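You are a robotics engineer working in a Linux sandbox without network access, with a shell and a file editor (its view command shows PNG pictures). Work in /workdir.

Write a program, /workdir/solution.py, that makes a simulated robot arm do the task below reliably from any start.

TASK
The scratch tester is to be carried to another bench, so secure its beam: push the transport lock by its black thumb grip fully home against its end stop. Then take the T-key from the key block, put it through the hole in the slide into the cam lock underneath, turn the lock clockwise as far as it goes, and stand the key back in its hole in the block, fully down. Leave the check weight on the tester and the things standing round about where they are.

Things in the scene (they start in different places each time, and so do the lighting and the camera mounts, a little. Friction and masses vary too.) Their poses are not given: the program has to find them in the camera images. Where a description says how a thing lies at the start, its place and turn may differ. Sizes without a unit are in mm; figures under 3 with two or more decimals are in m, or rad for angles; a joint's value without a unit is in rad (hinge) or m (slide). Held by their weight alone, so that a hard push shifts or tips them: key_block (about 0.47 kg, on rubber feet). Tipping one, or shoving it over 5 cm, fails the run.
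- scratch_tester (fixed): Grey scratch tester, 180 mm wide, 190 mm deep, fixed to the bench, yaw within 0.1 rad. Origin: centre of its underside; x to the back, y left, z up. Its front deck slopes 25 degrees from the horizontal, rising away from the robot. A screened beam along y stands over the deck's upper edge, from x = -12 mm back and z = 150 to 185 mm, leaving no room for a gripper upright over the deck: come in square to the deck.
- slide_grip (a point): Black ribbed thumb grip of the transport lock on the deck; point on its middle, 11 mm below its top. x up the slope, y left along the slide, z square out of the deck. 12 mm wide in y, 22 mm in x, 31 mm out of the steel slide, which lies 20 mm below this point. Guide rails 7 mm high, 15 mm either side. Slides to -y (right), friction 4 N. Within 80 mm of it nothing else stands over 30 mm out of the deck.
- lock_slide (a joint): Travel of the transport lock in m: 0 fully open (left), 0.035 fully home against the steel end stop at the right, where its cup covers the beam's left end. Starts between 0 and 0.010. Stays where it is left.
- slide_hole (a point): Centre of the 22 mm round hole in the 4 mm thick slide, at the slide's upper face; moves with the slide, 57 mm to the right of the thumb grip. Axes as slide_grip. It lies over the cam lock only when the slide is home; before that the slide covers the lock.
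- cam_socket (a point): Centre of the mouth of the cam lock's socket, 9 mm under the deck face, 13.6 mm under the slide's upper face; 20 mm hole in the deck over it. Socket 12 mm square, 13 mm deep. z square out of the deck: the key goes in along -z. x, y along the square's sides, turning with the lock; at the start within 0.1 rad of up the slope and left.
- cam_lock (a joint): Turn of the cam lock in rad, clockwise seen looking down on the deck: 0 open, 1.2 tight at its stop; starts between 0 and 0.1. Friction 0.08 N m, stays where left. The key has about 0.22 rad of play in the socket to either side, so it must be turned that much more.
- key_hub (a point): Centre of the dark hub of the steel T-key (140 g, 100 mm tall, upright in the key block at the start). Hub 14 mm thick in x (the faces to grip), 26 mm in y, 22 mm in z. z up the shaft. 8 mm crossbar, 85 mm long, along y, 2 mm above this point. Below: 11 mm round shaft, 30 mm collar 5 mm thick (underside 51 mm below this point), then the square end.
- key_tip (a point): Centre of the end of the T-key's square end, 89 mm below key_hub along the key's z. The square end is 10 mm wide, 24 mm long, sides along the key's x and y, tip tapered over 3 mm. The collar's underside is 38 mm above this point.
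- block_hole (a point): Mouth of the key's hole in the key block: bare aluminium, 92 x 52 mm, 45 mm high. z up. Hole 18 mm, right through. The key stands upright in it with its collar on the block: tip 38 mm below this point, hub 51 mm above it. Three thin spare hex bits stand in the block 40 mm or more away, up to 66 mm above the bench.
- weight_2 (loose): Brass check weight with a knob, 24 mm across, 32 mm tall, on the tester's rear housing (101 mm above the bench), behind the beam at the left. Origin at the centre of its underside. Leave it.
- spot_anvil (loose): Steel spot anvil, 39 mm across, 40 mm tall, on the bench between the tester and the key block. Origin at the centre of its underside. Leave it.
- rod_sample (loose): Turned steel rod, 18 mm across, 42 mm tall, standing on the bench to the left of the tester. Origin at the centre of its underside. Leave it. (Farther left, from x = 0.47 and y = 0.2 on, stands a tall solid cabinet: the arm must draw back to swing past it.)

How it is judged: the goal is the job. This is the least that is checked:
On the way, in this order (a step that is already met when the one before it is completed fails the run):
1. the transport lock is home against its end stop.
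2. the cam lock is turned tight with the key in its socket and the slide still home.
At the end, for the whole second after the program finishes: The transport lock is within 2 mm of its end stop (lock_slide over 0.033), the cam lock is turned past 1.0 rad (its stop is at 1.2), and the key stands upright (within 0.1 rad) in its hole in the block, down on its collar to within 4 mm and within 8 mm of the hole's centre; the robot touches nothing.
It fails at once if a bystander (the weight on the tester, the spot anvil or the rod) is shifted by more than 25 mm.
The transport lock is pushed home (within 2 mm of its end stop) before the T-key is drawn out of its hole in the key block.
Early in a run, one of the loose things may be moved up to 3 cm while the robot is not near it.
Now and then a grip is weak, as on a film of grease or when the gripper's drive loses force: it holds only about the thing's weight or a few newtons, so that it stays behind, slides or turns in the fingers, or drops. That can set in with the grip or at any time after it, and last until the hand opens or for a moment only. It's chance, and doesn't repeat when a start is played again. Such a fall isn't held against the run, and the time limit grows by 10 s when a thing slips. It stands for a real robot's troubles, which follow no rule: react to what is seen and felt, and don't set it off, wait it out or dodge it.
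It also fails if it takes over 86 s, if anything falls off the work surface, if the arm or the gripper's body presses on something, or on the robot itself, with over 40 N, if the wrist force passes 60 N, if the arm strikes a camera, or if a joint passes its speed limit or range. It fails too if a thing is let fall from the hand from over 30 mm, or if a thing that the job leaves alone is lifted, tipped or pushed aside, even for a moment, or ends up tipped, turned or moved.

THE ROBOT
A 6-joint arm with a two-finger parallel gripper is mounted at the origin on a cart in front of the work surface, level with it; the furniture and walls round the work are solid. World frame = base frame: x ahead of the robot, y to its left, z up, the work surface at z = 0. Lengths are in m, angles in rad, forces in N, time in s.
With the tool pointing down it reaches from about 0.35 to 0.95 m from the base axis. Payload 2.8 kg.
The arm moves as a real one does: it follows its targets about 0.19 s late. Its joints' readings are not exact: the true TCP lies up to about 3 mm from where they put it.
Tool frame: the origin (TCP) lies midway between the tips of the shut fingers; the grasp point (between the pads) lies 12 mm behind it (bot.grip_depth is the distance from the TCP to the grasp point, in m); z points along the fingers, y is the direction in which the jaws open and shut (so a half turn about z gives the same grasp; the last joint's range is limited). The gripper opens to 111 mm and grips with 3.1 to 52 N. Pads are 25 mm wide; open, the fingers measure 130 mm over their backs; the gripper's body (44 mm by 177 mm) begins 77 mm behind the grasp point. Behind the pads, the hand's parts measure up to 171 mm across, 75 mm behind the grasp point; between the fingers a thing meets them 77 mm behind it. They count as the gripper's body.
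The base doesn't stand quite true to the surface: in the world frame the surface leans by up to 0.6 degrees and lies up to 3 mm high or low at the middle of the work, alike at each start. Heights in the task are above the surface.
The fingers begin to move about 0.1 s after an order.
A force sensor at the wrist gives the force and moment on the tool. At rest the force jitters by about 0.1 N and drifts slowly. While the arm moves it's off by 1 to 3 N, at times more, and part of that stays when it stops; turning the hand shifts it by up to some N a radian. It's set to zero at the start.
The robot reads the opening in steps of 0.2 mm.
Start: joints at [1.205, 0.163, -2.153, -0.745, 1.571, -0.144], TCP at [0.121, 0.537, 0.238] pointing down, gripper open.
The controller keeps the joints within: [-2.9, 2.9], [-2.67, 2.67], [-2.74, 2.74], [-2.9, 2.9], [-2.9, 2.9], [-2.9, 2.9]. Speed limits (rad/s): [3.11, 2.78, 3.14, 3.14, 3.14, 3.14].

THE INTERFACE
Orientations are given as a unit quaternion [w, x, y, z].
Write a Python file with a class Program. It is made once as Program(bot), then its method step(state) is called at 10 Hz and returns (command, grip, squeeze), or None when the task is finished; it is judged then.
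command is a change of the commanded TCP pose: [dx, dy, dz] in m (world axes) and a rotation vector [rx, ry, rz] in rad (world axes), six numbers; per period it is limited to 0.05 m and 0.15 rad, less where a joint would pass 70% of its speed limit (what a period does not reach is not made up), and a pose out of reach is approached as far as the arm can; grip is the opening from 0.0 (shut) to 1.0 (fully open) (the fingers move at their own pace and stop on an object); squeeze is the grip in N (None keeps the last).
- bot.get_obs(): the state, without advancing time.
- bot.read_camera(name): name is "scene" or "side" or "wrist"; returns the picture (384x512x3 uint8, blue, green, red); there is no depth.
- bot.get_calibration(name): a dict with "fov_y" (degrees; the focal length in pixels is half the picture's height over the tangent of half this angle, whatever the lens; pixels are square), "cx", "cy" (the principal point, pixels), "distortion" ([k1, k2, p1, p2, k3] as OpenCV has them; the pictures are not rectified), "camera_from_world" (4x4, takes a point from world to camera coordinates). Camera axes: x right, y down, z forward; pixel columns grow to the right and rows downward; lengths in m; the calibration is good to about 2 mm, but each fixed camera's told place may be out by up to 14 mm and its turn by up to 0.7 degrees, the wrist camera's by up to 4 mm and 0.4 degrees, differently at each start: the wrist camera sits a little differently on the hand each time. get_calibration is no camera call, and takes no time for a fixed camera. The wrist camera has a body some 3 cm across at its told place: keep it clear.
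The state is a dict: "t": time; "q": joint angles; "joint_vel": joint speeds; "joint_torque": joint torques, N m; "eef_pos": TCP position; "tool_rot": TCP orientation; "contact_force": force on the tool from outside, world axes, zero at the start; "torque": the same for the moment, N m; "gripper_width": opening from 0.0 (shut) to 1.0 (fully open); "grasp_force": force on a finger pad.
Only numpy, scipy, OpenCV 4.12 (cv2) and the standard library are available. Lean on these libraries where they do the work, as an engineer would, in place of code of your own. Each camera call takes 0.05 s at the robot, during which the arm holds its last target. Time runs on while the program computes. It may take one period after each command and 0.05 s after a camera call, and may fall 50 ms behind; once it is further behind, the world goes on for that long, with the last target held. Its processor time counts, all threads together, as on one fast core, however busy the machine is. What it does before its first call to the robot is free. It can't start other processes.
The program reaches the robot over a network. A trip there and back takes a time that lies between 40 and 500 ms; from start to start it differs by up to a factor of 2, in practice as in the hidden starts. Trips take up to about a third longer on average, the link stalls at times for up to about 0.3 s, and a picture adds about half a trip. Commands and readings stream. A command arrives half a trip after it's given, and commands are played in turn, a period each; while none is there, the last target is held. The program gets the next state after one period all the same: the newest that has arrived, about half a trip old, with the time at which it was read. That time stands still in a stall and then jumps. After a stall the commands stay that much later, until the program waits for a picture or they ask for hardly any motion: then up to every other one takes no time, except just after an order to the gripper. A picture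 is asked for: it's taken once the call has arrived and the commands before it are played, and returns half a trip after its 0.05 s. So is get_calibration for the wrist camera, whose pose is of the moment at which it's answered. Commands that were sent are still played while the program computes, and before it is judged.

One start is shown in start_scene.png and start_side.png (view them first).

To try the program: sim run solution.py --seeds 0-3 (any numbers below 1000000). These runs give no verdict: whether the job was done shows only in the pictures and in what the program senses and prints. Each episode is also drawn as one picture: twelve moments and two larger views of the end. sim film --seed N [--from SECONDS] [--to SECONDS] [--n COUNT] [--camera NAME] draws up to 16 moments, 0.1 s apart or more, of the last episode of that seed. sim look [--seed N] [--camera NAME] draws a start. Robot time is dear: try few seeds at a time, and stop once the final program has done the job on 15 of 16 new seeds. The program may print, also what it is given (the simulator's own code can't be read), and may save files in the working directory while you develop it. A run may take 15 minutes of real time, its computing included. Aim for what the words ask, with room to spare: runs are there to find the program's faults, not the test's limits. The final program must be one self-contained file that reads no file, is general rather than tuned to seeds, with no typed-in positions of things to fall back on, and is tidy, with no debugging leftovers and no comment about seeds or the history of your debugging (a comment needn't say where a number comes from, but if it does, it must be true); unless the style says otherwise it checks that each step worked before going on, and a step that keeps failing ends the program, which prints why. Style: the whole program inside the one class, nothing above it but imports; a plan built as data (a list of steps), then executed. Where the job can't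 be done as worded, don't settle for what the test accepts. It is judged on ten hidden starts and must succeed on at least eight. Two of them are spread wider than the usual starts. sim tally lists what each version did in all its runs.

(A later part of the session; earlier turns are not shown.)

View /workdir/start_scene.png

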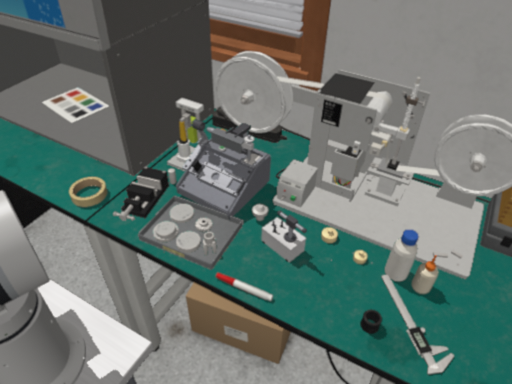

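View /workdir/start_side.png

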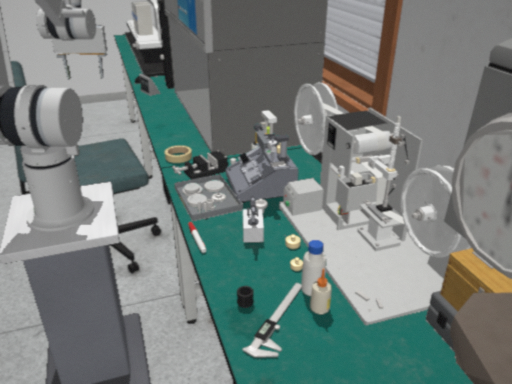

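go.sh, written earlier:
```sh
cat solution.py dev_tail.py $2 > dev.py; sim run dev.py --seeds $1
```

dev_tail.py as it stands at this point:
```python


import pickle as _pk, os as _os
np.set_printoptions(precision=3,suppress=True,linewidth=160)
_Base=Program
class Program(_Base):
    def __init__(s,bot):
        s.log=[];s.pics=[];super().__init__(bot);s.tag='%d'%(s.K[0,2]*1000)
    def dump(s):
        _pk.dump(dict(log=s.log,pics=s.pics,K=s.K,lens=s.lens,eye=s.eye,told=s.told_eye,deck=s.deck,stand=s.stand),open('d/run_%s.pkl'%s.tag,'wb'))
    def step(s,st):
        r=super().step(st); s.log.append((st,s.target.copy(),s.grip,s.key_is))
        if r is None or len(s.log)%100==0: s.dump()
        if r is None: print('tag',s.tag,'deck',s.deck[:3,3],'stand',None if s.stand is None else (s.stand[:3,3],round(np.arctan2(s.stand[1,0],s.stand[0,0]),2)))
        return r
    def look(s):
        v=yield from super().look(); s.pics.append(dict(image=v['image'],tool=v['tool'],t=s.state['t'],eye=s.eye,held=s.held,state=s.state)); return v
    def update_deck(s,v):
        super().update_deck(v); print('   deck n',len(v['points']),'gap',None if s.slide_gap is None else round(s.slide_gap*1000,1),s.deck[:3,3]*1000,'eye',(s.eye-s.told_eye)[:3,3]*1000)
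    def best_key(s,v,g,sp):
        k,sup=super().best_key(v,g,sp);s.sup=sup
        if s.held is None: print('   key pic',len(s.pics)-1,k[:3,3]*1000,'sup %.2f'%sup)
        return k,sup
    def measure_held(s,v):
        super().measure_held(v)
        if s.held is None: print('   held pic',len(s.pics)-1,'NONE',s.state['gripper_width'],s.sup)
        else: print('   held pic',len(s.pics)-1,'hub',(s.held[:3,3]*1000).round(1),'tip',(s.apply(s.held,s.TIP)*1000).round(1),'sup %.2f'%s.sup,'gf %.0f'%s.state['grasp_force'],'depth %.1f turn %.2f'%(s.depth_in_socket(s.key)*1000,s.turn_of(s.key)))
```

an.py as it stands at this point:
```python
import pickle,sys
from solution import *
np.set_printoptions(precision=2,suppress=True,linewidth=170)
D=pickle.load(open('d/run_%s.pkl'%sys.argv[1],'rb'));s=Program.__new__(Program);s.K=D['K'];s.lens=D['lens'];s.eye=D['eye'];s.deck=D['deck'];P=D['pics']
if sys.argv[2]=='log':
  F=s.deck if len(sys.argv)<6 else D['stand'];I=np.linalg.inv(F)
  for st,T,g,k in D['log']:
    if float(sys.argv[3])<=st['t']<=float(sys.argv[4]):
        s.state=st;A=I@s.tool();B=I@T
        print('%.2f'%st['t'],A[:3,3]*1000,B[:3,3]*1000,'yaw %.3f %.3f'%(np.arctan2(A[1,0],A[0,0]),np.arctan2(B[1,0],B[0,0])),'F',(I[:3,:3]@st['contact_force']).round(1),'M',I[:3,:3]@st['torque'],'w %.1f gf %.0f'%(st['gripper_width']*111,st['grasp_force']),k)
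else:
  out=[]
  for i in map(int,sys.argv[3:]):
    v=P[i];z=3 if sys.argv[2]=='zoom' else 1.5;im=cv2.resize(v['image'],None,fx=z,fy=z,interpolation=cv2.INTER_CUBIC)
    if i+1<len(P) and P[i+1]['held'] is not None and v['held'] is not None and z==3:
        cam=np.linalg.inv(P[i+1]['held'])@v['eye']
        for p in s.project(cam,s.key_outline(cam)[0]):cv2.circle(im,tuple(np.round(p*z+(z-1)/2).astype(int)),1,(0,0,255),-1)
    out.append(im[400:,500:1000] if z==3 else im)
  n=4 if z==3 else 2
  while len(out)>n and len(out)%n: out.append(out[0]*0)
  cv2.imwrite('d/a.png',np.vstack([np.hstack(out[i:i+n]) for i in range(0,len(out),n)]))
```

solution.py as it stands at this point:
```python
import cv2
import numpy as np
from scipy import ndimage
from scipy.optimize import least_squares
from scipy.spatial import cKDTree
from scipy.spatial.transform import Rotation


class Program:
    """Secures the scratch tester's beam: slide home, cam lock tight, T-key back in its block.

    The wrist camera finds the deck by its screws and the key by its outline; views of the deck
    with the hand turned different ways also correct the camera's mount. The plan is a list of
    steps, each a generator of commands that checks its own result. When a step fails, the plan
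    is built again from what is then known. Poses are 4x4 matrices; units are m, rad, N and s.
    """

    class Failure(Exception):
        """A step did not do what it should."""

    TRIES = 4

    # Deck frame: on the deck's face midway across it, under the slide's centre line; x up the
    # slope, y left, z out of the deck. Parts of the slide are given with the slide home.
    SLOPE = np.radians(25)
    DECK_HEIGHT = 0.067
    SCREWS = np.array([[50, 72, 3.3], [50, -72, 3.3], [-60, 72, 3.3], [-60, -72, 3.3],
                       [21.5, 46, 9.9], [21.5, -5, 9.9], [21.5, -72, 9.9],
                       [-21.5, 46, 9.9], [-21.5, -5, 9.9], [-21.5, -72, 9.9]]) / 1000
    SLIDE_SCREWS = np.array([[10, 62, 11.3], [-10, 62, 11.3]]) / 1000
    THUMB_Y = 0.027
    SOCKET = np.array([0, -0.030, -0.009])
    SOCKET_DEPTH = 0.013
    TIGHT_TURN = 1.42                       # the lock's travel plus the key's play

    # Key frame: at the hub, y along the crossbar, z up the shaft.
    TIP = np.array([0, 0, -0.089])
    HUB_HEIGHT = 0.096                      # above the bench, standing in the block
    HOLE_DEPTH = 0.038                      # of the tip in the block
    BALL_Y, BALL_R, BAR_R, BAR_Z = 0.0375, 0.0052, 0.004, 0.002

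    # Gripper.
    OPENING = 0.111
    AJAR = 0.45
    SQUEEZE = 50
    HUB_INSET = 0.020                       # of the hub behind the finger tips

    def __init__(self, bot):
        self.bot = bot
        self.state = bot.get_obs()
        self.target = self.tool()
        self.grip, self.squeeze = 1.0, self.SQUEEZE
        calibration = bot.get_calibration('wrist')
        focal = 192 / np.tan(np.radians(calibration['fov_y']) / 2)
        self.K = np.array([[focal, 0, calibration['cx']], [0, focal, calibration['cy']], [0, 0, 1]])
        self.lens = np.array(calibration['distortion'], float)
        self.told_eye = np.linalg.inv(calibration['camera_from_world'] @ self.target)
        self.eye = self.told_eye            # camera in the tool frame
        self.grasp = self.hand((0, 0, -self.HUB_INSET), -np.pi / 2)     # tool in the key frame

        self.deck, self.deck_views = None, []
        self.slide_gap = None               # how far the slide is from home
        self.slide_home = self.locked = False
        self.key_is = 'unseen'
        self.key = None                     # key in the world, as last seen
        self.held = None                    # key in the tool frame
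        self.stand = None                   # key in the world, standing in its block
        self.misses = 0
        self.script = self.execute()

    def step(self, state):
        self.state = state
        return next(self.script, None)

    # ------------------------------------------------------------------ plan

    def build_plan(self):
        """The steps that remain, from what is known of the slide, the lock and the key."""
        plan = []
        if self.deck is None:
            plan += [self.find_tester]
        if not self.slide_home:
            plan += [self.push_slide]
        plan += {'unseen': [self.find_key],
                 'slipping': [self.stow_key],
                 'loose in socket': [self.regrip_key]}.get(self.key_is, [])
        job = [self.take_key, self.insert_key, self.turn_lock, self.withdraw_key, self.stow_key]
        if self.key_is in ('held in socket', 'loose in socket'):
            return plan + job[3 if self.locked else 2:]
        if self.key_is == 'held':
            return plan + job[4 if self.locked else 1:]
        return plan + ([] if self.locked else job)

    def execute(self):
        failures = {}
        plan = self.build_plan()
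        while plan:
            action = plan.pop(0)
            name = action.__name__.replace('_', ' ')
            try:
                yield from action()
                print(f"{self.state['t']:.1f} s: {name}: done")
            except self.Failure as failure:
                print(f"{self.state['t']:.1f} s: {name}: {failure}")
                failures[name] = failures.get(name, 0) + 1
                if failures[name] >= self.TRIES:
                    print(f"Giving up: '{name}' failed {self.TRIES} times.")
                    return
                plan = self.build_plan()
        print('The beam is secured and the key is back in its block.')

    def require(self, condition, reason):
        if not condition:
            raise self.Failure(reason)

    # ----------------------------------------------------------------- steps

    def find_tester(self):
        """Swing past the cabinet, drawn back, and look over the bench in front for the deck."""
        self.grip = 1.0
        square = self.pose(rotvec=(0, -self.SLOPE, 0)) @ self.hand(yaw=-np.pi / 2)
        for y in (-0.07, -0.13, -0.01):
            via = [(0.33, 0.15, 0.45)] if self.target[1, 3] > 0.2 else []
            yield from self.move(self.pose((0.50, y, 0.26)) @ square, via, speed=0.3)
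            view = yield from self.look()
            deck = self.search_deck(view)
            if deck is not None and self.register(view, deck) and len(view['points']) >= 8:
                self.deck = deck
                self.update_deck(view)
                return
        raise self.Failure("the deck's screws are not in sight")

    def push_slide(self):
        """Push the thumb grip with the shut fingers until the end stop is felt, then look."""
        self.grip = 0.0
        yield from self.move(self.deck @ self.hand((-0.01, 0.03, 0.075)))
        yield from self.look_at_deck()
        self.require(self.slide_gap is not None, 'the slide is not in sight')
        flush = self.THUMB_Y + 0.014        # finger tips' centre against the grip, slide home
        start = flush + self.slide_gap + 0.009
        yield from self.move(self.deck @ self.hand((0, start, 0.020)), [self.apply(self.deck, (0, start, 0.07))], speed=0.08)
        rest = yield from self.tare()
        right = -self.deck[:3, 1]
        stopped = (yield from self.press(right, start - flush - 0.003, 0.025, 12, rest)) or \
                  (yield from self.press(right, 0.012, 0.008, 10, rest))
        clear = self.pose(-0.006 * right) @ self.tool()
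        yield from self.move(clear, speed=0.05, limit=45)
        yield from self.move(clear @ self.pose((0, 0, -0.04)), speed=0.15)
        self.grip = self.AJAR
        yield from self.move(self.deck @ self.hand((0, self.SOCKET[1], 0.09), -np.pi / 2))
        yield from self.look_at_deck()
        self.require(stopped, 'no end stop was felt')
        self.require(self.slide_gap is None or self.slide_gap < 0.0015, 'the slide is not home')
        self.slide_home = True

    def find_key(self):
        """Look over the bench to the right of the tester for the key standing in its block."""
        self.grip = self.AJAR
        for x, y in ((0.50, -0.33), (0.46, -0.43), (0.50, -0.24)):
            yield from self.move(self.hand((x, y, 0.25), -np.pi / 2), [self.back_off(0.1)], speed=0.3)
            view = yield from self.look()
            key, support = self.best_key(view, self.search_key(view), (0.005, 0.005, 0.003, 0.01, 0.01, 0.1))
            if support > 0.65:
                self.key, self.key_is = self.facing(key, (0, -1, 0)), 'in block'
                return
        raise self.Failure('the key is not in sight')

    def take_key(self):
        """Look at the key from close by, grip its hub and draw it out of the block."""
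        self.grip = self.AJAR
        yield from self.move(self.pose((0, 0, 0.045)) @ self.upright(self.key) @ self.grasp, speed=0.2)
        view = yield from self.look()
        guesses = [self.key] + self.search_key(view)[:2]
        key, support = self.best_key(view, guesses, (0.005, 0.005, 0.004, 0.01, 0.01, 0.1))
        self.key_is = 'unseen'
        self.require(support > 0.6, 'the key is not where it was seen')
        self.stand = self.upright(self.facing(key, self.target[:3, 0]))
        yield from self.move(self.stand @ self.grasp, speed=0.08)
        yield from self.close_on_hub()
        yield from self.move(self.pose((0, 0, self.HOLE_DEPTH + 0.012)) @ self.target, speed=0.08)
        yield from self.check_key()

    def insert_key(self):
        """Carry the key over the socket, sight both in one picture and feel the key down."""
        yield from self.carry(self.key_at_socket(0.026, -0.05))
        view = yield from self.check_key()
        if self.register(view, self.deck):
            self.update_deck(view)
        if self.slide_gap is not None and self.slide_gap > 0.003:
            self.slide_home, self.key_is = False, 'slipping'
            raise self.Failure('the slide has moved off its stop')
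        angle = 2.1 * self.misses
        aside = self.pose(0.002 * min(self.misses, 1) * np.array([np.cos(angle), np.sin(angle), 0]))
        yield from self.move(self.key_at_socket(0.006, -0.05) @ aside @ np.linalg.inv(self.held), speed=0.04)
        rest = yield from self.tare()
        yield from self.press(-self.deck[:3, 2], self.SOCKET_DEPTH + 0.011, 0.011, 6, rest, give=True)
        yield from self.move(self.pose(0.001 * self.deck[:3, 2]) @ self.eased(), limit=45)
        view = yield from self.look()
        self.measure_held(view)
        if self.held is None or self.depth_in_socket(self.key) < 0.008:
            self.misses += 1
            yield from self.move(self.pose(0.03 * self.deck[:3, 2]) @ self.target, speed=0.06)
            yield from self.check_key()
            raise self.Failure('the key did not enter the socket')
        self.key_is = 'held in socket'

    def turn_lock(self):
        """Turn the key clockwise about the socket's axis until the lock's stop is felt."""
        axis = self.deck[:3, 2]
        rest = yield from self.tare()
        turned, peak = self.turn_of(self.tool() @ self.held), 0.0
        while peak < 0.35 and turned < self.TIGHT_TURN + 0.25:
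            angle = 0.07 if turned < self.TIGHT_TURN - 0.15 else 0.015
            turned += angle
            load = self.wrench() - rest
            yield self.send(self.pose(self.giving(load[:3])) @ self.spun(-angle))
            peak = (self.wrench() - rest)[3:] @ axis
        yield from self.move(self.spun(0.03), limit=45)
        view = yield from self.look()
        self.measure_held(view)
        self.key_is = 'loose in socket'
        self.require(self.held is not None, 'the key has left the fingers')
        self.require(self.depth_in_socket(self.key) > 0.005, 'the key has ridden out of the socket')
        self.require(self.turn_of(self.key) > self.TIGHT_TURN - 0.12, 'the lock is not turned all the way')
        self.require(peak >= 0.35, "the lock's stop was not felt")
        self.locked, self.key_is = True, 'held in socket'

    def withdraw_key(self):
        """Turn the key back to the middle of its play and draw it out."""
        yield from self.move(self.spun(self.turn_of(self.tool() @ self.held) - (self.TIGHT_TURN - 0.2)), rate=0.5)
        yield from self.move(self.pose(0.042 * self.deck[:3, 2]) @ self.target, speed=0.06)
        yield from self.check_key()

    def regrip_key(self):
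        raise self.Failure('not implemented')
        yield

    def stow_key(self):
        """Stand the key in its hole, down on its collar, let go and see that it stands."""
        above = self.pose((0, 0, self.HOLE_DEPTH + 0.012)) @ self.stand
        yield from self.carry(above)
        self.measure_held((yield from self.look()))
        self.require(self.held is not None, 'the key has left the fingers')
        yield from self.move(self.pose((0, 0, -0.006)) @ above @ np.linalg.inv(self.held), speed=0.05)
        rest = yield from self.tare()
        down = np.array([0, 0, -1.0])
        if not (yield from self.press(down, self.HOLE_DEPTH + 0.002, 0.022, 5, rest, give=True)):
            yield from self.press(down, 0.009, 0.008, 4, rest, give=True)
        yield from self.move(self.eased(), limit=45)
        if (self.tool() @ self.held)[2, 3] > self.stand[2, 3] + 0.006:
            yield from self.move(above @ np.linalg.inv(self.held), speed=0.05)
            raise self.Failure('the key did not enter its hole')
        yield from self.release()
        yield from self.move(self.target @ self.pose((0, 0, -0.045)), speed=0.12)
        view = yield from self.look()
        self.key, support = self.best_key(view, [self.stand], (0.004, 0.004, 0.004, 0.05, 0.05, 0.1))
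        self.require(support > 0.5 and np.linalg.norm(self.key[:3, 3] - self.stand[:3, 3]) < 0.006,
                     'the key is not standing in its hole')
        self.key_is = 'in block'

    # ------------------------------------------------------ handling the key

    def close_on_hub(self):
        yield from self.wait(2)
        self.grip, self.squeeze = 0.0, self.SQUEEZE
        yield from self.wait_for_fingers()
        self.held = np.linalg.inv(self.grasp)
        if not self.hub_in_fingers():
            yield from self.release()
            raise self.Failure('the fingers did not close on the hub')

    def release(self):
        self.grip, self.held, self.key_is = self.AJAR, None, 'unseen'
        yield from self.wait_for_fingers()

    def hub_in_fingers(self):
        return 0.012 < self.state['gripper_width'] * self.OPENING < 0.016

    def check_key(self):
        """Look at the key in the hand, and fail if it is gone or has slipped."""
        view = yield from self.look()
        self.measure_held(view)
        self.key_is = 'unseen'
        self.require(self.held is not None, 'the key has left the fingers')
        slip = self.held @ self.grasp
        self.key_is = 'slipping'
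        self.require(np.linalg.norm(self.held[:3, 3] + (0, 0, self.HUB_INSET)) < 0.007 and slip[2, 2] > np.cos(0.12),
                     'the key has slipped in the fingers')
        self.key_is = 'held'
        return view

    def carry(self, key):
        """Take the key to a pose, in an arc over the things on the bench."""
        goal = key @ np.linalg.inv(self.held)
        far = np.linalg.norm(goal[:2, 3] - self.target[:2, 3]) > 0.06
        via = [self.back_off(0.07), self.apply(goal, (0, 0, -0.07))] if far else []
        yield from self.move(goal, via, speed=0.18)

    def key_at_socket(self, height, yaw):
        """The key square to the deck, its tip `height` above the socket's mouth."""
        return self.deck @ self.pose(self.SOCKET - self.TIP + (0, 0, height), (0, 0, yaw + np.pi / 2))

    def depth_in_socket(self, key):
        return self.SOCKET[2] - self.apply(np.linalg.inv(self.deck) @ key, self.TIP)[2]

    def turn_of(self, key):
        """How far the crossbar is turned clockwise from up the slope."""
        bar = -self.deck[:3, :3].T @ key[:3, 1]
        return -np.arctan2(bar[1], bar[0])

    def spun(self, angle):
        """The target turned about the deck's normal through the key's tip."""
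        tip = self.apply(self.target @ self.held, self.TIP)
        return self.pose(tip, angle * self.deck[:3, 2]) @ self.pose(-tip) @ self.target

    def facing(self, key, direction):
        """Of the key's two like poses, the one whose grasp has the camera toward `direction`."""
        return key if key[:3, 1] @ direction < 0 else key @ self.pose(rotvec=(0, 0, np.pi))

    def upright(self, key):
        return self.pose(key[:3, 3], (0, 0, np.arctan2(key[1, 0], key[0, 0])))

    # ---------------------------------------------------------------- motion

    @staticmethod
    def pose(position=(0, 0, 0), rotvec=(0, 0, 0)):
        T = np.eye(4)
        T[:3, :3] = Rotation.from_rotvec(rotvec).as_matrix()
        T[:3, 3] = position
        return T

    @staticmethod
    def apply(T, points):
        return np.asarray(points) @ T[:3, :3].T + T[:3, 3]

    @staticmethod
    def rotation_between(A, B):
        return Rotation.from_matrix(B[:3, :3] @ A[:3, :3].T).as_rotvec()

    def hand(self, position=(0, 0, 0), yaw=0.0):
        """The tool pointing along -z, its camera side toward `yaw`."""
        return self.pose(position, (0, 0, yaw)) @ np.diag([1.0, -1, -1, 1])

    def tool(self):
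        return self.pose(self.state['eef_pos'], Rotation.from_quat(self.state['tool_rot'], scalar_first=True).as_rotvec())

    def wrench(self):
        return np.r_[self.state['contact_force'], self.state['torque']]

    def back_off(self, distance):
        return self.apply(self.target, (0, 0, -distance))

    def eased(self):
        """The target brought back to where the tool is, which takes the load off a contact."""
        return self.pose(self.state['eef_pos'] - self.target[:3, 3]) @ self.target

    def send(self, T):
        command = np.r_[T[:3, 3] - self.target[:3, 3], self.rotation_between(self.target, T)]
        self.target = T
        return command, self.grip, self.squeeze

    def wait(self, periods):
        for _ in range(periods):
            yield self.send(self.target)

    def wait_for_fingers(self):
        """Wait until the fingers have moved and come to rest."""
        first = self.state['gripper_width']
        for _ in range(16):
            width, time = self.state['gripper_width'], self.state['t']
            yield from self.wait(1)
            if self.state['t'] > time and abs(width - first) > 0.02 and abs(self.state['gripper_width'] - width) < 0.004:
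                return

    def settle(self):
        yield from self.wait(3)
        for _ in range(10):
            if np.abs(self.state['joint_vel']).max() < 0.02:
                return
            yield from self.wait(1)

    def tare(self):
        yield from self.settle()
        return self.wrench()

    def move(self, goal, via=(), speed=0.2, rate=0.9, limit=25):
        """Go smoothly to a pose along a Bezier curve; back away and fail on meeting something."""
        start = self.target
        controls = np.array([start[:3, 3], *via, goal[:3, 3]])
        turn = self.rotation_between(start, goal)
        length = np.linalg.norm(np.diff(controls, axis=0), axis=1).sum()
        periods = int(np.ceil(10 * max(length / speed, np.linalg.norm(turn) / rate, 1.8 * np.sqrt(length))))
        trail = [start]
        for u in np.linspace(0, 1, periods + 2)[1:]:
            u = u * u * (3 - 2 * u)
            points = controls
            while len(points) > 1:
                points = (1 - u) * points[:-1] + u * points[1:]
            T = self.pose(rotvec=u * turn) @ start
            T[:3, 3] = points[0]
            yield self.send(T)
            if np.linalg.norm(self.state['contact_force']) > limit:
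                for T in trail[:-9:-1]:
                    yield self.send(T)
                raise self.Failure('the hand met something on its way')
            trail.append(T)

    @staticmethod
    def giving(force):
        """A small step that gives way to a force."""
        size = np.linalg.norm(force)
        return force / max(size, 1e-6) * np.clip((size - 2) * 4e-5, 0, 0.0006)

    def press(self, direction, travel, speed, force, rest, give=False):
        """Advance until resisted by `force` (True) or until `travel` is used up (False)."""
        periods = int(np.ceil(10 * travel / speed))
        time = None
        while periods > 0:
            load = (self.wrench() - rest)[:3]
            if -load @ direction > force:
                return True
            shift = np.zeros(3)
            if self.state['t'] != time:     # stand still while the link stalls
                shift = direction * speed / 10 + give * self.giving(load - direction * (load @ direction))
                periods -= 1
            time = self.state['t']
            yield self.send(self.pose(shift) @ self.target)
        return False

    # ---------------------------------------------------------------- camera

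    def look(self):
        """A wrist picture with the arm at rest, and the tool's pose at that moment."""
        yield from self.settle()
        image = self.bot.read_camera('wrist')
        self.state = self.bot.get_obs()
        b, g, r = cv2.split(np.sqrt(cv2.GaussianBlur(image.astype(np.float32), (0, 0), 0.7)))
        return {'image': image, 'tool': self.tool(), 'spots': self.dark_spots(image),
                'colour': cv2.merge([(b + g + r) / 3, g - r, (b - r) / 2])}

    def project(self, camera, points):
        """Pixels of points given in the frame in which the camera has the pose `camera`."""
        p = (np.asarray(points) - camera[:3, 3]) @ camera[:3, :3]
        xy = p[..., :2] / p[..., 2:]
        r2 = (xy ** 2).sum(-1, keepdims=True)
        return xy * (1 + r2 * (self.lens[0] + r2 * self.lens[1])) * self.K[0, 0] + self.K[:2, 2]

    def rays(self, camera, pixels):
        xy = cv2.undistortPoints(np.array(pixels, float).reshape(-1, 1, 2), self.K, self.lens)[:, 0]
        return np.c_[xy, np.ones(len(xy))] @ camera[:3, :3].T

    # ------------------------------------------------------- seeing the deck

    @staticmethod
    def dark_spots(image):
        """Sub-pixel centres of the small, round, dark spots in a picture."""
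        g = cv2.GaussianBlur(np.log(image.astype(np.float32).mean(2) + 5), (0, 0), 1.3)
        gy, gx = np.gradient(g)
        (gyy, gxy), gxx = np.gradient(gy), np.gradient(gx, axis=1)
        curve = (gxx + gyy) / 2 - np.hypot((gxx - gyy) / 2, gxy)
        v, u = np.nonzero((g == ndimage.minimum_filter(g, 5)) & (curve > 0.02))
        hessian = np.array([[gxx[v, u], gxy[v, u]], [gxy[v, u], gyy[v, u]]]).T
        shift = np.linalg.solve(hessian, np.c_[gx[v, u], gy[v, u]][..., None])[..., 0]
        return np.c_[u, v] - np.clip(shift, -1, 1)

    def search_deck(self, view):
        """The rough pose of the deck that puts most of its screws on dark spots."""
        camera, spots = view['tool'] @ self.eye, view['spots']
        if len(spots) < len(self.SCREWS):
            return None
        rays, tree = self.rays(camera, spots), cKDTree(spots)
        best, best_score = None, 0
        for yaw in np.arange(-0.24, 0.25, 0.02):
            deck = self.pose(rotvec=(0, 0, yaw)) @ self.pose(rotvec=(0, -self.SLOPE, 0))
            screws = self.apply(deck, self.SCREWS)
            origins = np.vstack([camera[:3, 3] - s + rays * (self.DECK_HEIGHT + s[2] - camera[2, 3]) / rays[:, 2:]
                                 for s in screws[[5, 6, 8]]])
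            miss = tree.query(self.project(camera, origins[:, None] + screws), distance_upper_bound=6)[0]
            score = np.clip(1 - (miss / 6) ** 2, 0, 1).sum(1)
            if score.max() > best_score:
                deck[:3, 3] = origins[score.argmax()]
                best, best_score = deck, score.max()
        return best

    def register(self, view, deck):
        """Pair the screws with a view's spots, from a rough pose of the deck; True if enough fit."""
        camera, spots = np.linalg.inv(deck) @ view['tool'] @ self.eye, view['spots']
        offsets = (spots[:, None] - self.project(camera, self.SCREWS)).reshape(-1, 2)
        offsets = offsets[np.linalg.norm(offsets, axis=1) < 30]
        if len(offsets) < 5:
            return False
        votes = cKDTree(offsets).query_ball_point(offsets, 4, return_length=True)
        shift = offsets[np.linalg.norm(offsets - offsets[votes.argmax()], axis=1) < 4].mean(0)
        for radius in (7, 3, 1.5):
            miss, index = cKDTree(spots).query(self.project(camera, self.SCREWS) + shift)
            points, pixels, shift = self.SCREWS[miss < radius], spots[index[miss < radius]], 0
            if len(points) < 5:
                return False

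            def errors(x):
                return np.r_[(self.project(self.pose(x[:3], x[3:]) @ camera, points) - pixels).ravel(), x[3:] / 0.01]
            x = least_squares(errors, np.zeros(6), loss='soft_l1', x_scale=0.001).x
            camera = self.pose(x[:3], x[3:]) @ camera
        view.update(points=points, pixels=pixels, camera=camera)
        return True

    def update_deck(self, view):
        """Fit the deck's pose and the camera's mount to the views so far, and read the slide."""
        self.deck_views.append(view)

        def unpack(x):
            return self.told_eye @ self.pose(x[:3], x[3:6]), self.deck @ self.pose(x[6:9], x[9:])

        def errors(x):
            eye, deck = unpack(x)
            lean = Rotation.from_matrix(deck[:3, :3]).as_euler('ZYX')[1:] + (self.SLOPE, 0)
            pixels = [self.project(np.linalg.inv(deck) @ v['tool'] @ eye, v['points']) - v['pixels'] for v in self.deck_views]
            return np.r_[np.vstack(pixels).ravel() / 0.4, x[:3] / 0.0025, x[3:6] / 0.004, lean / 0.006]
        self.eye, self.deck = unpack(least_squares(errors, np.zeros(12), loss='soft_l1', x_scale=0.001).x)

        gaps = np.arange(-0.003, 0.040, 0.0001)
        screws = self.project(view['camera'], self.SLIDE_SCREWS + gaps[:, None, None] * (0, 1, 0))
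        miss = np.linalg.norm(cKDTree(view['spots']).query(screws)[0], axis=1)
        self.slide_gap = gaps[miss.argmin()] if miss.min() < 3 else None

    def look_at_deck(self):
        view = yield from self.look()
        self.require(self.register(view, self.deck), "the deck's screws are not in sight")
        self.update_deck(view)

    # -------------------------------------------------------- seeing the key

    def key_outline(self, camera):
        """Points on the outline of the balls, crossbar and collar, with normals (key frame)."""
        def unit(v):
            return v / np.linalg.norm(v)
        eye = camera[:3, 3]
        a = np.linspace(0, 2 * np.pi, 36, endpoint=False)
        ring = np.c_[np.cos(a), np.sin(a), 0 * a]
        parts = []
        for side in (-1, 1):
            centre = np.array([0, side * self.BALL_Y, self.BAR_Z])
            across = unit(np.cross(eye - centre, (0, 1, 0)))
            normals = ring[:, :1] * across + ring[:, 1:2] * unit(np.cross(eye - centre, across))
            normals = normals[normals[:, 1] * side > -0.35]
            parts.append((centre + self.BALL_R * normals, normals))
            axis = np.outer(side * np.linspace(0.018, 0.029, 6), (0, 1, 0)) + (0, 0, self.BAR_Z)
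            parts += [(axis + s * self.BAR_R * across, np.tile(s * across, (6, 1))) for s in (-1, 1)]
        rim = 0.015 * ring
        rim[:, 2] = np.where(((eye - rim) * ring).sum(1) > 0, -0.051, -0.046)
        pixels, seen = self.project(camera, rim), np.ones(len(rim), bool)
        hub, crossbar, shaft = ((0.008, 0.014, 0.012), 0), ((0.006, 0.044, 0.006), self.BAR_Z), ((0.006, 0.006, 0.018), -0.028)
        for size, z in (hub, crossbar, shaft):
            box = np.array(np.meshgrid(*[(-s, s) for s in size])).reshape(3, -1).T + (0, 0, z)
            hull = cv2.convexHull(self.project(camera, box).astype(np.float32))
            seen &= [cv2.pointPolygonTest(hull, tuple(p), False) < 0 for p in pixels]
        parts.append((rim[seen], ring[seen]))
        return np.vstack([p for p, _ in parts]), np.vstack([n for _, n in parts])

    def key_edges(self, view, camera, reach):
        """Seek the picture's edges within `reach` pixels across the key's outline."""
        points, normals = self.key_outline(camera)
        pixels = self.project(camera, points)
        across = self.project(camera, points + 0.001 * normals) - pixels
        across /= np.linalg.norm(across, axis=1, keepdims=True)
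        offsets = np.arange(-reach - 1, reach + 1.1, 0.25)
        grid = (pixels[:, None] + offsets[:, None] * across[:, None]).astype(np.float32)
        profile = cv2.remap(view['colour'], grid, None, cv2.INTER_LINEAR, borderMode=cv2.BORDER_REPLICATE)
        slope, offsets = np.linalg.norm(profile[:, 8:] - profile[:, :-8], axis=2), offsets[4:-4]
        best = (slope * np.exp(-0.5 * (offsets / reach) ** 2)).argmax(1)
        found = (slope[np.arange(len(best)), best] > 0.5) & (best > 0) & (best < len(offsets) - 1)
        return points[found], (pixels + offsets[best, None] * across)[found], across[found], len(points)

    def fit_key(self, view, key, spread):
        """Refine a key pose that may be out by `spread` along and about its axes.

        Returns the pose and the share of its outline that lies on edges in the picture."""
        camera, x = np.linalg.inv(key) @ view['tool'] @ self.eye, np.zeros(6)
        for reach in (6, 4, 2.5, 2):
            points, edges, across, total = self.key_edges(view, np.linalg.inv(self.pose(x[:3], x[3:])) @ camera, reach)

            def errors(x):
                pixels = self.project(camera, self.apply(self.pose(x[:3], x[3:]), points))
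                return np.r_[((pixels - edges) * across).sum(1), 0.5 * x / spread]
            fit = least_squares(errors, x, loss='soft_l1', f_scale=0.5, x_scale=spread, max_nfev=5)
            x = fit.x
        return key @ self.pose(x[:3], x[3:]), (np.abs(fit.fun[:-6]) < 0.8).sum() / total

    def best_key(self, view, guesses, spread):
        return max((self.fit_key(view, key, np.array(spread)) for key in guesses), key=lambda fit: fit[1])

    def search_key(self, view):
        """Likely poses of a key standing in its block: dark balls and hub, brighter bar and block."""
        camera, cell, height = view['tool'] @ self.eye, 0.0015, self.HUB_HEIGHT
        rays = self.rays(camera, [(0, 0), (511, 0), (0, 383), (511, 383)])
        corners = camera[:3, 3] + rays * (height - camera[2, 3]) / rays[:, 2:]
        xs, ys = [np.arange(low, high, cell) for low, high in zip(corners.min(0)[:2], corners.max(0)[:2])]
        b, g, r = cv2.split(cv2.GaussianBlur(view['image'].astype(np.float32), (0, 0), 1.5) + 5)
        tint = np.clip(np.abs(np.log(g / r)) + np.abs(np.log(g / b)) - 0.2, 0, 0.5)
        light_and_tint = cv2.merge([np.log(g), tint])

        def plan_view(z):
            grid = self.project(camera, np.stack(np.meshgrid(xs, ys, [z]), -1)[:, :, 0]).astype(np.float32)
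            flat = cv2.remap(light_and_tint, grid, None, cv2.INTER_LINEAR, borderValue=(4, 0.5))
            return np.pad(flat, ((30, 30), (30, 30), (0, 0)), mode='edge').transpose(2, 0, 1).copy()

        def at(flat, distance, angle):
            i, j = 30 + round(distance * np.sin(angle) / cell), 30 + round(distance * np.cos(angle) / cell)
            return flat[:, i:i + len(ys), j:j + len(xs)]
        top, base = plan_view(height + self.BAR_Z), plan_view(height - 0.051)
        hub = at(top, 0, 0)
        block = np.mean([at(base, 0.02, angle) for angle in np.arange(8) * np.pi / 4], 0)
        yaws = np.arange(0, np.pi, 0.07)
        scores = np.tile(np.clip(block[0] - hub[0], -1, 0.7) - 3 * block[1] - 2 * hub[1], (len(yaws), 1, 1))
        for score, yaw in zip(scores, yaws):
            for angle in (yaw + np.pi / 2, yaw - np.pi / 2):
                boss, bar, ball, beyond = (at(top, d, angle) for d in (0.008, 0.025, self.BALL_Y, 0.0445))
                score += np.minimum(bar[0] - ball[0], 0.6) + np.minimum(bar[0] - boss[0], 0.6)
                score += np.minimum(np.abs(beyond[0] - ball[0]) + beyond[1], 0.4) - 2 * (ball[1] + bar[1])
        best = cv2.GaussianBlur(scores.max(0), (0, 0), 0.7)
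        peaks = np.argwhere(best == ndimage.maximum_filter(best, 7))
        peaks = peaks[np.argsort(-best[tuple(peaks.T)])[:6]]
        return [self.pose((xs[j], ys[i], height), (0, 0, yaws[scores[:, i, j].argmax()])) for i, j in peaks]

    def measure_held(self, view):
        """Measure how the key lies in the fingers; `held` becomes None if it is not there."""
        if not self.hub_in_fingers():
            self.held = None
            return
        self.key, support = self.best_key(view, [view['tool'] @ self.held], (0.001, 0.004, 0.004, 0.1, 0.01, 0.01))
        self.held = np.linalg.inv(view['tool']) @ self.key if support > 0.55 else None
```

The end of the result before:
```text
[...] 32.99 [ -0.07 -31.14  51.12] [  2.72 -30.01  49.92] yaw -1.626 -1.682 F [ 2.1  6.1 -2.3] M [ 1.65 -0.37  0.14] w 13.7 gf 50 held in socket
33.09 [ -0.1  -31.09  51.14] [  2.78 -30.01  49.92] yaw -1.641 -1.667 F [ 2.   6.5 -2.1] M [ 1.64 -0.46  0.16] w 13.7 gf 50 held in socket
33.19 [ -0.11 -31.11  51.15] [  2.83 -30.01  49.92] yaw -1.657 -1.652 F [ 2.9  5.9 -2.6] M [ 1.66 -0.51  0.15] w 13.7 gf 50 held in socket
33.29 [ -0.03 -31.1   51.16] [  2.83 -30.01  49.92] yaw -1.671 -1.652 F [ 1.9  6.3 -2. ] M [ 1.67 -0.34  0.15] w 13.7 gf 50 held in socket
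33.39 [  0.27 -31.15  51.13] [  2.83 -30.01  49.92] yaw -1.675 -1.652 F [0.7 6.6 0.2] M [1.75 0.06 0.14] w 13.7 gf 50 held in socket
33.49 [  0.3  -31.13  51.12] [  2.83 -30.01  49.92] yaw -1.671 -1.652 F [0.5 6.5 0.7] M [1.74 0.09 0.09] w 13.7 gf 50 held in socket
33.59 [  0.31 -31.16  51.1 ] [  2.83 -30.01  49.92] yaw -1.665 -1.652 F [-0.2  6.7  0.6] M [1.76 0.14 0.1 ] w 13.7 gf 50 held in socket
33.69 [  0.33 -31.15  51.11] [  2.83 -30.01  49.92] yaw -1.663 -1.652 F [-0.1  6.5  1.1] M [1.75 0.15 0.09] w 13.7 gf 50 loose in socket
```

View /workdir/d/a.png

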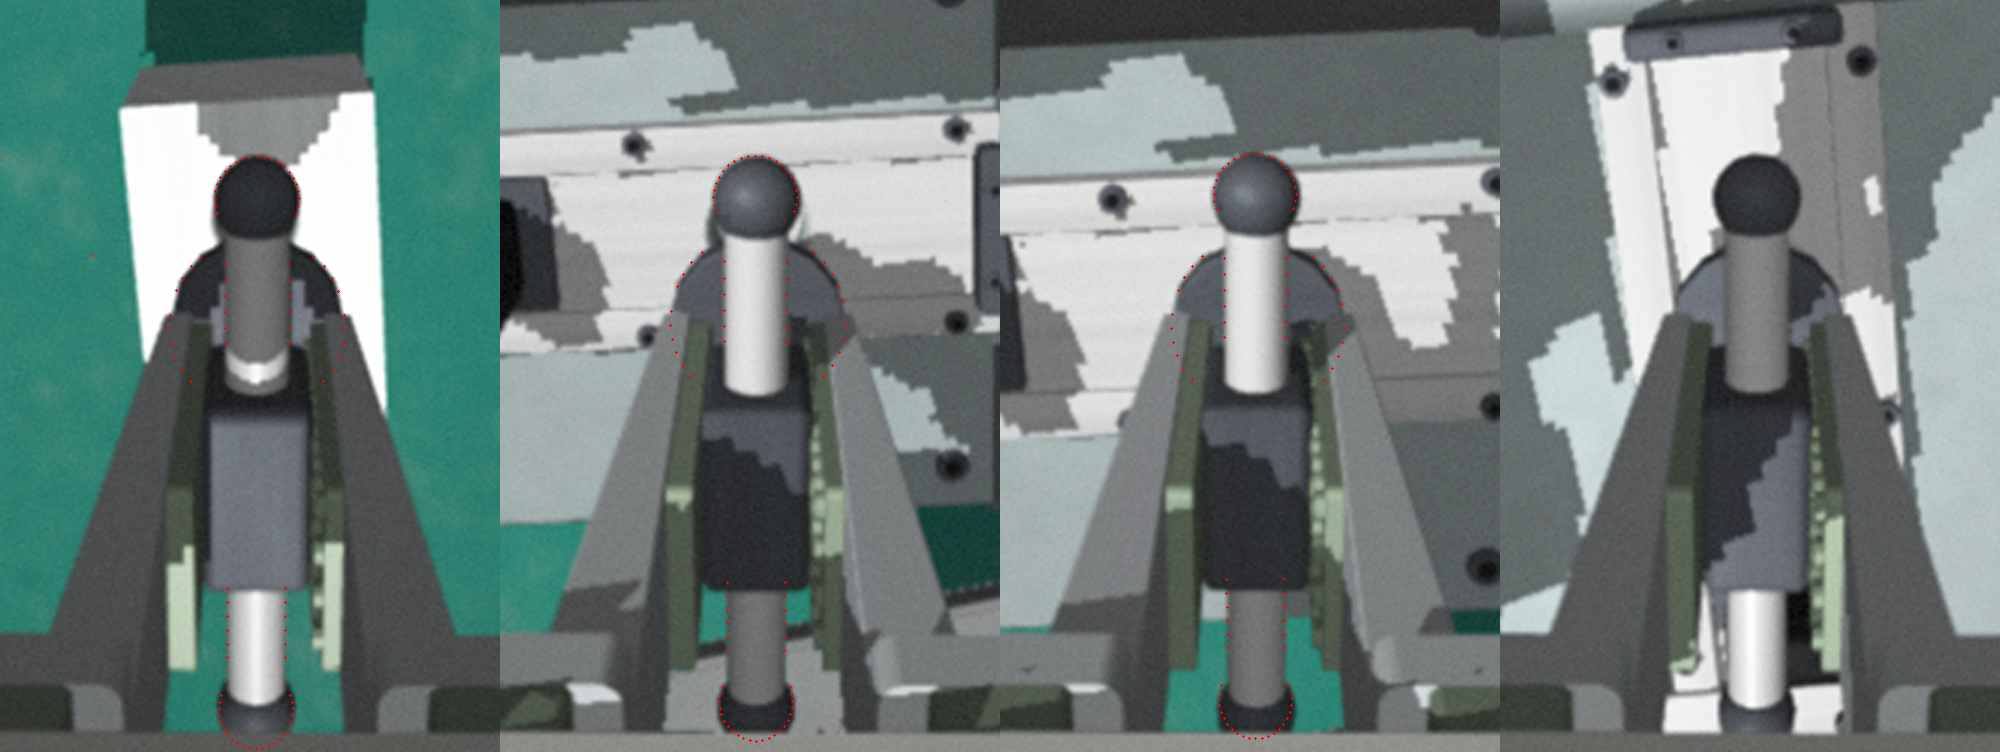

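```bash
cd /workdir; cat > ed1.py <<'E'
import re
s=open('solution.py').read()
def rep(a,b):
    global s
    assert s.count(a)==1,(s.count(a),a); s=s.replace(a,b)
def method(name,new):
    global s
    m=re.search(r'    def %s\(.*?(?=\n    def |\n    @|\n    # ---|\Z)'%name,s,re.S); s=s[:m.start()]+new.strip('\n')+'\n'+s[m.end():]
rep("HUB_INSET = 0.020  ","HUB_INSET = 0.016  ")
rep("""behind the finger tips
""","""behind the finger tips
    SENSOR = np.array([0, 0, -0.18])        # the force sensor in the tool frame
    LAST_ROW = 368                          # the gripper's body hides the picture below this
""")
rep("""        self.held = None                    # key in the tool frame
""","""        self.held = None                    # key in the tool frame
        self.slipped = False                # the key has moved in the present grip
""")
rep("self.SOCKET_DEPTH + 0.011, 0.011, 6","self.SOCKET_DEPTH + 0.014, 0.011, 6")
rep("""        if self.held is None or self.depth_in_socket(self.key) < 0.008:
""","""        self.key_is = 'loose in socket'
        self.require(self.held is not None, 'the key has left the fingers')
        if self.depth_in_socket(self.key) < 0.008:
""")
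rep("""            raise self.Failure('the key did not enter the socket')
""","""            raise self.Failure('the key did not enter the socket')
        self.require(not self.slipped, 'the key has slipped in the fingers')
""")
method('turn_lock','''
    def turn_lock(self):
        """Turn the key clockwise until the torque rises above the lock's friction, at its stop."""
        yield from self.settle()
        rest = self.wrench() * (0, 0, 0, 1, 1, 1)
        rest[:3] = self.free_force
        turned, torques, stopped = self.turn_of(self.tool() @ self.held), [], False
        while not stopped and turned < self.TIGHT_TURN + 0.45:
            angle = 0.06 if turned < self.TIGHT_TURN else 0.02
            turned += angle
            yield self.send(self.pose(self.giving((self.wrench() - rest)[:3])) @ self.spun(-angle))
            torques.append(self.torque_on_key())
            running = np.median(torques[-20:-4]) if len(torques) > 6 else self.idle_torque + 0.1
            stopped = (turned > self.TIGHT_TURN and np.mean(torques[-2:]) > running + 0.06) or torques[-1] > running + 0.5
        self.measure_held((yield from self.look()))
        self.key_is = 'loose in socket'
        self.require(self.held is not None, 'the key has left the fingers')
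        self.require(self.depth_in_socket(self.key) > 0.005, 'the key has ridden out of the socket')
        self.require(self.turn_of(self.key) > self.TIGHT_TURN - 0.05, 'the lock is not turned all the way')
        self.require(stopped, "the lock's stop was not felt")
        self.locked = True
        self.require(not self.slipped, 'the key has slipped in the fingers')
        self.key_is = 'held in socket'
'''.replace("""        rest = self.wrench() * (0, 0, 0, 1, 1, 1)
        rest[:3] = self.free_force
""","        idle = self.torque_on_key()\n").replace("self.giving((self.wrench() - rest)[:3])","self.giving(self.state['contact_force'] - self.rest)").replace("self.idle_torque","idle"))
method('withdraw_key','''
    def withdraw_key(self):
        """Turn the key back to the middle of its play and draw it out."""
        self.key_is = 'loose in socket'
        yield from self.move(self.spun(self.turn_of(self.target @ self.held) - (self.TIGHT_TURN - 0.2)), rate=0.5)
        yield from self.press(self.deck[:3, 2], 0.012, 0.025, 30, give=True)
        yield from self.move(self.pose(0.028 * self.deck[:3, 2]) @ self.target, speed=0.08)
        yield from self.check_key(otherwise='loose in socket')
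''')
method('regrip_key','''
    def regrip_key(self):
        """Let go of the key in the socket, see how it leans, grip it afresh and set it square."""
        yaw = -self.turn_of(self.key)
        yield from self.release()
        yield from self.move(self.target @ self.pose((0, 0, -0.02)), speed=0.1)
        yield from self.move(self.key_at_socket(0.03, yaw) @ self.grasp)
        view = yield from self.look()
        seated = self.key_at_socket(-self.SOCKET_DEPTH, yaw)
        leans = (-0.2, -0.1, 0, 0.1, 0.2)
        poses = [seated @ self.pose(self.TIP, turn) @ self.pose(-self.TIP) for turn in self.grid(leans, leans, np.arange(-0.36, 0.4, 0.12))]
        shifts = self.grid(*[np.arange(-0.004, 0.005, 0.002)] * 2, [0]) @ seated[:3, :3].T
        key, support = self.best_key(view, self.rank_keys(view, poses, shifts), (0.004, 0.004, 0.002, 0.06, 0.06, 0.1))
        self.require(support > 0.6 and self.depth_in_socket(key) > 0.004, 'the key is not in the socket')
        self.key, self.key_is = key, 'loose in socket'
        yield from self.move(key @ self.grasp, [self.apply(key, (0, 0, 0.02))], speed=0.08)
        yield from self.close_on_hub(key)
        self.key_is = 'loose in socket'
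        square = self.key_at_socket(0.001 - self.depth_in_socket(key), -self.turn_of(key))
        yield from self.move(square @ np.linalg.inv(self.held), speed=0.04, rate=0.3)
        self.key_is = 'held in socket'
''')
rep("""        yield from self.close_on_hub()
""","""        yield from self.close_on_hub(self.stand)
""")
method('close_on_hub','''
    def close_on_hub(self, key):
        """Grip the key that is at the given pose; the pads centre it and turn it square to them."""
        yield from self.tare()
        offset = self.apply(np.linalg.inv(self.tool()), key[:3, 3]) * (1, 0, 1)
        self.grip, self.squeeze = 0.0, self.SQUEEZE
        yield from self.wait_for_fingers()
        if not self.hub_in_fingers():
            yield from self.release()
            raise self.Failure('the fingers did not close on the hub')
        self.held, self.slipped = np.linalg.inv(self.grasp), False
        self.held[:3, 3] = offset
''')
method('check_key','''
    def check_key(self, otherwise='unseen'):
        """Look at the key in the hand, and fail if it is gone or has slipped."""
        view = yield from self.look()
        self.measure_held(view)
        self.key_is = otherwise
        self.require(self.held is not None, 'the key has left the fingers')
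        self.key_is = 'slipping'
        self.require(not self.slipped, 'the key has slipped in the fingers')
        self.key_is = 'held'
        return view
''')
rep('''    def spun(self, angle):''','''    def torque_on_key(self):
        """The torque that resists a clockwise turn, about the key's own axis."""
        tool = self.tool()
        arm = self.apply(tool, self.SENSOR) - self.apply(tool @ self.held, self.TIP)
        return (self.state['torque'] + np.cross(arm, self.state['contact_force'])) @ self.deck[:3, 2]

    def spun(self, angle):''')
method('wrench','')
rep("\n\n\n    def back_off","\n\n    def back_off") if "\n\n\n    def back_off" in s else None
method('tare','''
    def tare(self):
        """Note the force reading of the free hand at rest."""
        yield from self.settle()
        self.rest = self.state['contact_force']
''')
s=s.replace("rest = yield from self.tare()","yield from self.tare()").replace(", rest, give",", give").replace(", rest))","))").replace("(self.wrench() - rest)[:3]","self.state['contact_force'] - self.rest")
rep("        self.misses = 0\n","        self.misses = 0\n        self.rest = np.zeros(3)\n")
rep('''    @staticmethod
    def rotation_between''','''    @staticmethod
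    def grid(*axes):
        return np.stack(np.meshgrid(*axes), -1).reshape(-1, len(axes))

    @staticmethod
    def rotation_between''')
rep("np.array(np.meshgrid(*[(-s, s) for s in size])).reshape(3, -1).T","self.grid(*[(-s, s) for s in size])")
rep("""return {'image': image, 'tool': self.tool(), 'spots': self.dark_spots(image),
                'colour'""","""return {'image': image, 'tool': self.tool(), 'width': self.state['gripper_width'] * self.OPENING,
                'spots': self.dark_spots(image), 'colour'""")
method('key_edges','''
    def visible_outline(self, view, camera):
        """The outline points that the gripper leaves in sight, their pixels and normals there."""
        points, normals = self.key_outline(camera)
        pixels = self.project(camera, points)
        across = self.project(camera, points + 0.001 * normals) - pixels
        across /= np.linalg.norm(across, axis=1, keepdims=True)
        in_tool, eye = self.apply(self.eye @ np.linalg.inv(camera), points), self.eye[:3, 3]
        at_tips = eye + (in_tool - eye) * eye[2] / (eye[2] - in_tool[:, 2:])
        outward = np.abs(at_tips[:, 1]) - view['width'] / 2
        behind_finger = (in_tool[:, 2] > 0) & (at_tips[:, 0] < 0.011) & (outward > -0.002) & (outward < 0.015)
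        seen = ~behind_finger & (pixels > 2).all(1) & (pixels < (509, self.LAST_ROW)).all(1)
        return points[seen], pixels[seen], across[seen]

    def key_edges(self, view, camera, reach):
        """Seek the picture's edges within `reach` pixels across the key's outline."""
        points, pixels, across = self.visible_outline(view, camera)
        if len(points) == 0:
            return points, pixels, across, 0
        offsets = np.arange(-reach - 1, reach + 1.1, 0.25)
        grid = (pixels[:, None] + offsets[:, None] * across[:, None]).astype(np.float32)
        profile = cv2.remap(view['colour'], grid, None, cv2.INTER_LINEAR, borderMode=cv2.BORDER_REPLICATE)
        slope, offsets = np.linalg.norm(profile[:, 8:] - profile[:, :-8], axis=2), offsets[4:-4]
        best = (slope * np.exp(-0.5 * (offsets / reach) ** 2)).argmax(1)
        found = (slope[np.arange(len(best)), best] > 0.5) & (best > 0) & (best < len(offsets) - 1)
        return points[found], (pixels + offsets[best, None] * across)[found], across[found], len(points)
''')
rep("< 0.8).sum() / total","< 0.8).sum() / max(total, 60)")
rep('''    def search_key(self''','''    def rank_keys(self, view, poses, shifts):
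        """Of the given key poses, each tried at all shifts, those whose outline best fits edges."""
        gy, gx = np.gradient(cv2.GaussianBlur(view['colour'], (0, 0), 1.8), axis=(0, 1))
        tensor = cv2.merge([(gx * gx).sum(2), (gx * gy).sum(2), (gy * gy).sum(2)])
        tensor /= (tensor[..., 0] + tensor[..., 2] + 0.02)[..., None]
        camera, ranked = view['tool'] @ self.eye, []
        for key in poses:
            points, _, across = self.visible_outline(view, np.linalg.inv(key) @ camera)
            if len(points) < 30:
                continue
            pixels = self.project(camera, self.apply(key, points) + shifts[:, None]).astype(np.float32)
            xx, xy, yy = cv2.split(cv2.remap(tensor, pixels, None, cv2.INTER_LINEAR))
            u, v = across.T
            score = ((xx - yy) * (u * u - v * v) + 4 * xy * u * v).sum(1) / max(len(points), 60)
            ranked.append((score.max(), self.pose(shifts[score.argmax()]) @ key))
        return [key for _, key in sorted(ranked, key=lambda item: -item[0])[:5]]

    def search_key(self''')
rep("return max((self.fit_key(view, key, np.array(spread)) for key in guesses), key=lambda fit: fit[1])","return max((self.fit_key(view, key, np.array(spread)) for key in guesses), key=lambda fit: fit[1], default=(None, 0))")
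method('measure_held','''
    def measure_held(self, view):
        """See whether the key still lies in the fingers as it did, has slipped, or is gone."""
        if self.state['gripper_width'] * self.OPENING < 0.009:
            self.held = None
            return
        expected = view['tool'] @ self.held
        key, support = self.best_key(view, [expected], (0.001, 0.0005, 0.0005, 0.003, 0.01, 0.01))
        moved = np.linalg.norm(key[:3, 3] - expected[:3, 3]) > 0.002
        if support < 0.75 or moved:
            square = view['tool'] @ np.linalg.inv(self.grasp)
            yaws = [0] if self.hub_in_fingers() else np.arange(-0.5, 0.6, 0.1)
            poses = [square @ self.pose(rotvec=turn) for turn in self.grid(np.arange(-0.7, 0.71, 0.07), [0], yaws)]
            shifts = self.grid([0], np.arange(-0.01, 0.011, 0.002), np.arange(-0.027, 0.03, 0.003)) @ square[:3, :3].T
            guesses = [expected] + self.rank_keys(view, poses, shifts)
            other, other_support = self.best_key(view, guesses, (0.001, 0.004, 0.004, 0.1, 0.02, 0.03))
            if other_support > support + 0.1 or moved:
                key, support, self.slipped = other, other_support, True
        if support < 0.5:
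            self.held = None
        else:
            self.key, self.held = key, np.linalg.inv(view['tool']) @ key
''')
open('solution.py','w').write(s)
E
python3 ed1.py; sed -i "s/s.sup=sup/s.sup=sup/; s/'gf %.0f'%s.state\['grasp_force'\]/'gf %.0f'%s.state['grasp_force'],'SLIP'*s.slipped/; s/if s.held is None: print('   key pic'/if s.held is None and k is not None: print('   key pic'/; s/dict(image=v\['image'\],/dict(image=v['image'],width=v['width'],/" dev_tail.py; sed -i 's/s.project(cam,s.key_outline(cam)\[0\])/s.visible_outline(v,cam)[1]/' an.py; sh go.sh 2-3
```

```text
seed 2: ran (46.63 s, 0.33 s of it while the program computed)
  peaks (forces smoothed over 0.04 s; joint_speed as a share of its limit): {'wrist_N': 30.45, 'joint_speed': 0.5}
  printed:
       deck n 10 gap 27.9 [597.545 -33.266  59.938] eye [-0.  0. -0.]
    4.1 s: find tester: done
       deck n 10 gap 28.3 [598.268 -35.037  62.182] eye [ 1.345 -1.069 -0.009]
       deck n 8 gap 1.0 [599.44  -35.004  61.701] eye [ 3.28  -0.124  1.114]
    14.1 s: push slide: done
       key pic 3 [ 457.204 -380.732   94.647] sup 0.88
    16.2 s: find key: done
       key pic 4 [ 457.357 -380.353   96.057] sup 0.92
       held pic 5 hub [ -0.4   0.5 -14.9] tip [-1.5 -0.1 74.1] sup 0.93 gf 50  depth -49.6 turn 1.52
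    21.6 s: take key: done
       held pic 6 hub [ -0.3   0.5 -14.7] tip [-1.3  0.3 74.3] sup 0.91 gf 50  depth -26.9 turn 0.05
       deck n 9 gap 0.4 [599.367 -34.848  61.899] eye [ 3.204 -0.442  0.884]
       held pic 7 hub [ -0.4   0.3 -14.8] tip [-3.5  0.4 74.1] sup 0.87 gf 50  depth 13.2 turn 0.05
    28.8 s: insert key: done
       held pic 8 hub [ -0.7   0.5 -14.8] tip [-3.8 -0.6 74.2] sup 0.93 gf 50  depth 11.6 turn 1.68
    33.4 s: turn lock: done
       held pic 9 hub [ -0.9   0.6 -14.4] tip [-3.9 -0.  74.5] sup 0.88 gf 50  depth -28.6 turn 1.22
    36.2 s: withdraw key: done
       held pic 10 hub [ -1.    0.4 -14.4] tip [-4.4  0.  74.5] sup 0.95 gf 50  depth -51.8 turn 1.52
       key pic 11 [ 458.605 -382.185   95.997] sup 0.87
    45.3 s: stow key: done
    The beam is secured and the key is back in its block.
    tag 253562 deck [ 0.599 -0.035  0.062] stand (array([ 0.457, -0.38 ,  0.096]), np.float64(-0.02))
seed 3: ran (53.63 s, 0.56 s of it while the program computed)
  peaks (forces smoothed over 0.04 s; joint_speed as a share of its limit): {'wrist_N': 27.47, 'joint_speed': 0.49}
  printed:
       deck n 10 gap 26.8 [595.227 -33.735  63.172] eye [-0.  0.  0.]
    4.0 s: find tester: done
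       deck n 10 gap 27.3 [595.078 -32.369  64.83 ] eye [-0.603 -0.369 -0.007]
       deck n 8 gap 0.7 [595.095 -32.28   64.708] eye [-0.462 -0.726  0.019]
    13.7 s: push slide: done
       key pic 3 [ 507.222 -381.948   72.331] sup 0.67
    15.9 s: find key: done
       key pic 4 [ 508.115 -379.476   98.222] sup 0.89
       held pic 5 hub [  0.1   0.5 -15.7] tip [-0.9  0.1 73.3] sup 0.97 gf 50 SLIP depth -41.6 turn 1.50
    20.3 s: take key: the key has slipped in the fingers
       held pic 6 hub [  0.1   0.5 -15.6] tip [-1.   0.1 73.4] sup 0.97 gf 36 SLIP depth -43.2 turn 1.49
       key pic 7 [ 508.775 -379.778   98.324] sup 0.84
    26.5 s: stow key: done
       key pic 8 [ 508.243 -380.218   98.133] sup 0.88
       held pic 9 hub [ -0.5   0.5 -15.5] tip [-1.4 -0.1 73.5] sup 0.96 gf 50  depth -41.3 turn 1.50
    30.3 s: take key: done
       held pic 10 hub [ -0.7   0.5 -15.4] tip [-1.5 -0.2 73.6] sup 0.99 gf 50  depth -27.0 turn 0.05
       deck n 9 gap 0.3 [595.092 -32.329  64.812] eye [-0.385 -0.659 -0.251]
       held pic 11 hub [ -0.7   0.5 -16.1] tip [-3.6 -0.1 72.8] sup 0.99 gf 50  depth 13.1 turn 0.05
    37.3 s: insert key: done
       held pic 12 hub [ -0.7   0.5 -16. ] tip [-3.2 -0.4 73. ] sup 0.93 gf 50  depth 12.1 turn 1.66
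    41.7 s: turn lock: done
       held pic 13 hub [ -0.7   0.4 -16.1] tip [-3.1  0.1 72.9] sup 0.96 gf 50  depth -28.5 turn 1.22
    44.1 s: withdraw key: done
       held pic 14 hub [ -0.6   0.5 -16.1] tip [-3.2  0.1 72.9] sup 0.97 gf 50  depth -42.6 turn 1.49
       key pic 15 [ 509.253 -380.811   98.201] sup 0.94
    52.3 s: stow key: done
    The beam is secured and the key is back in its block.
    tag 253562 deck [ 0.595 -0.032  0.065] stand (array([ 0.508, -0.38 ,  0.098]), np.float64(0.1))
seed 2 drawn, picture: /workdir/pics/film_6_2.png
seed 3 drawn, picture: /workdir/pics/film_6_3.png
2 run
```

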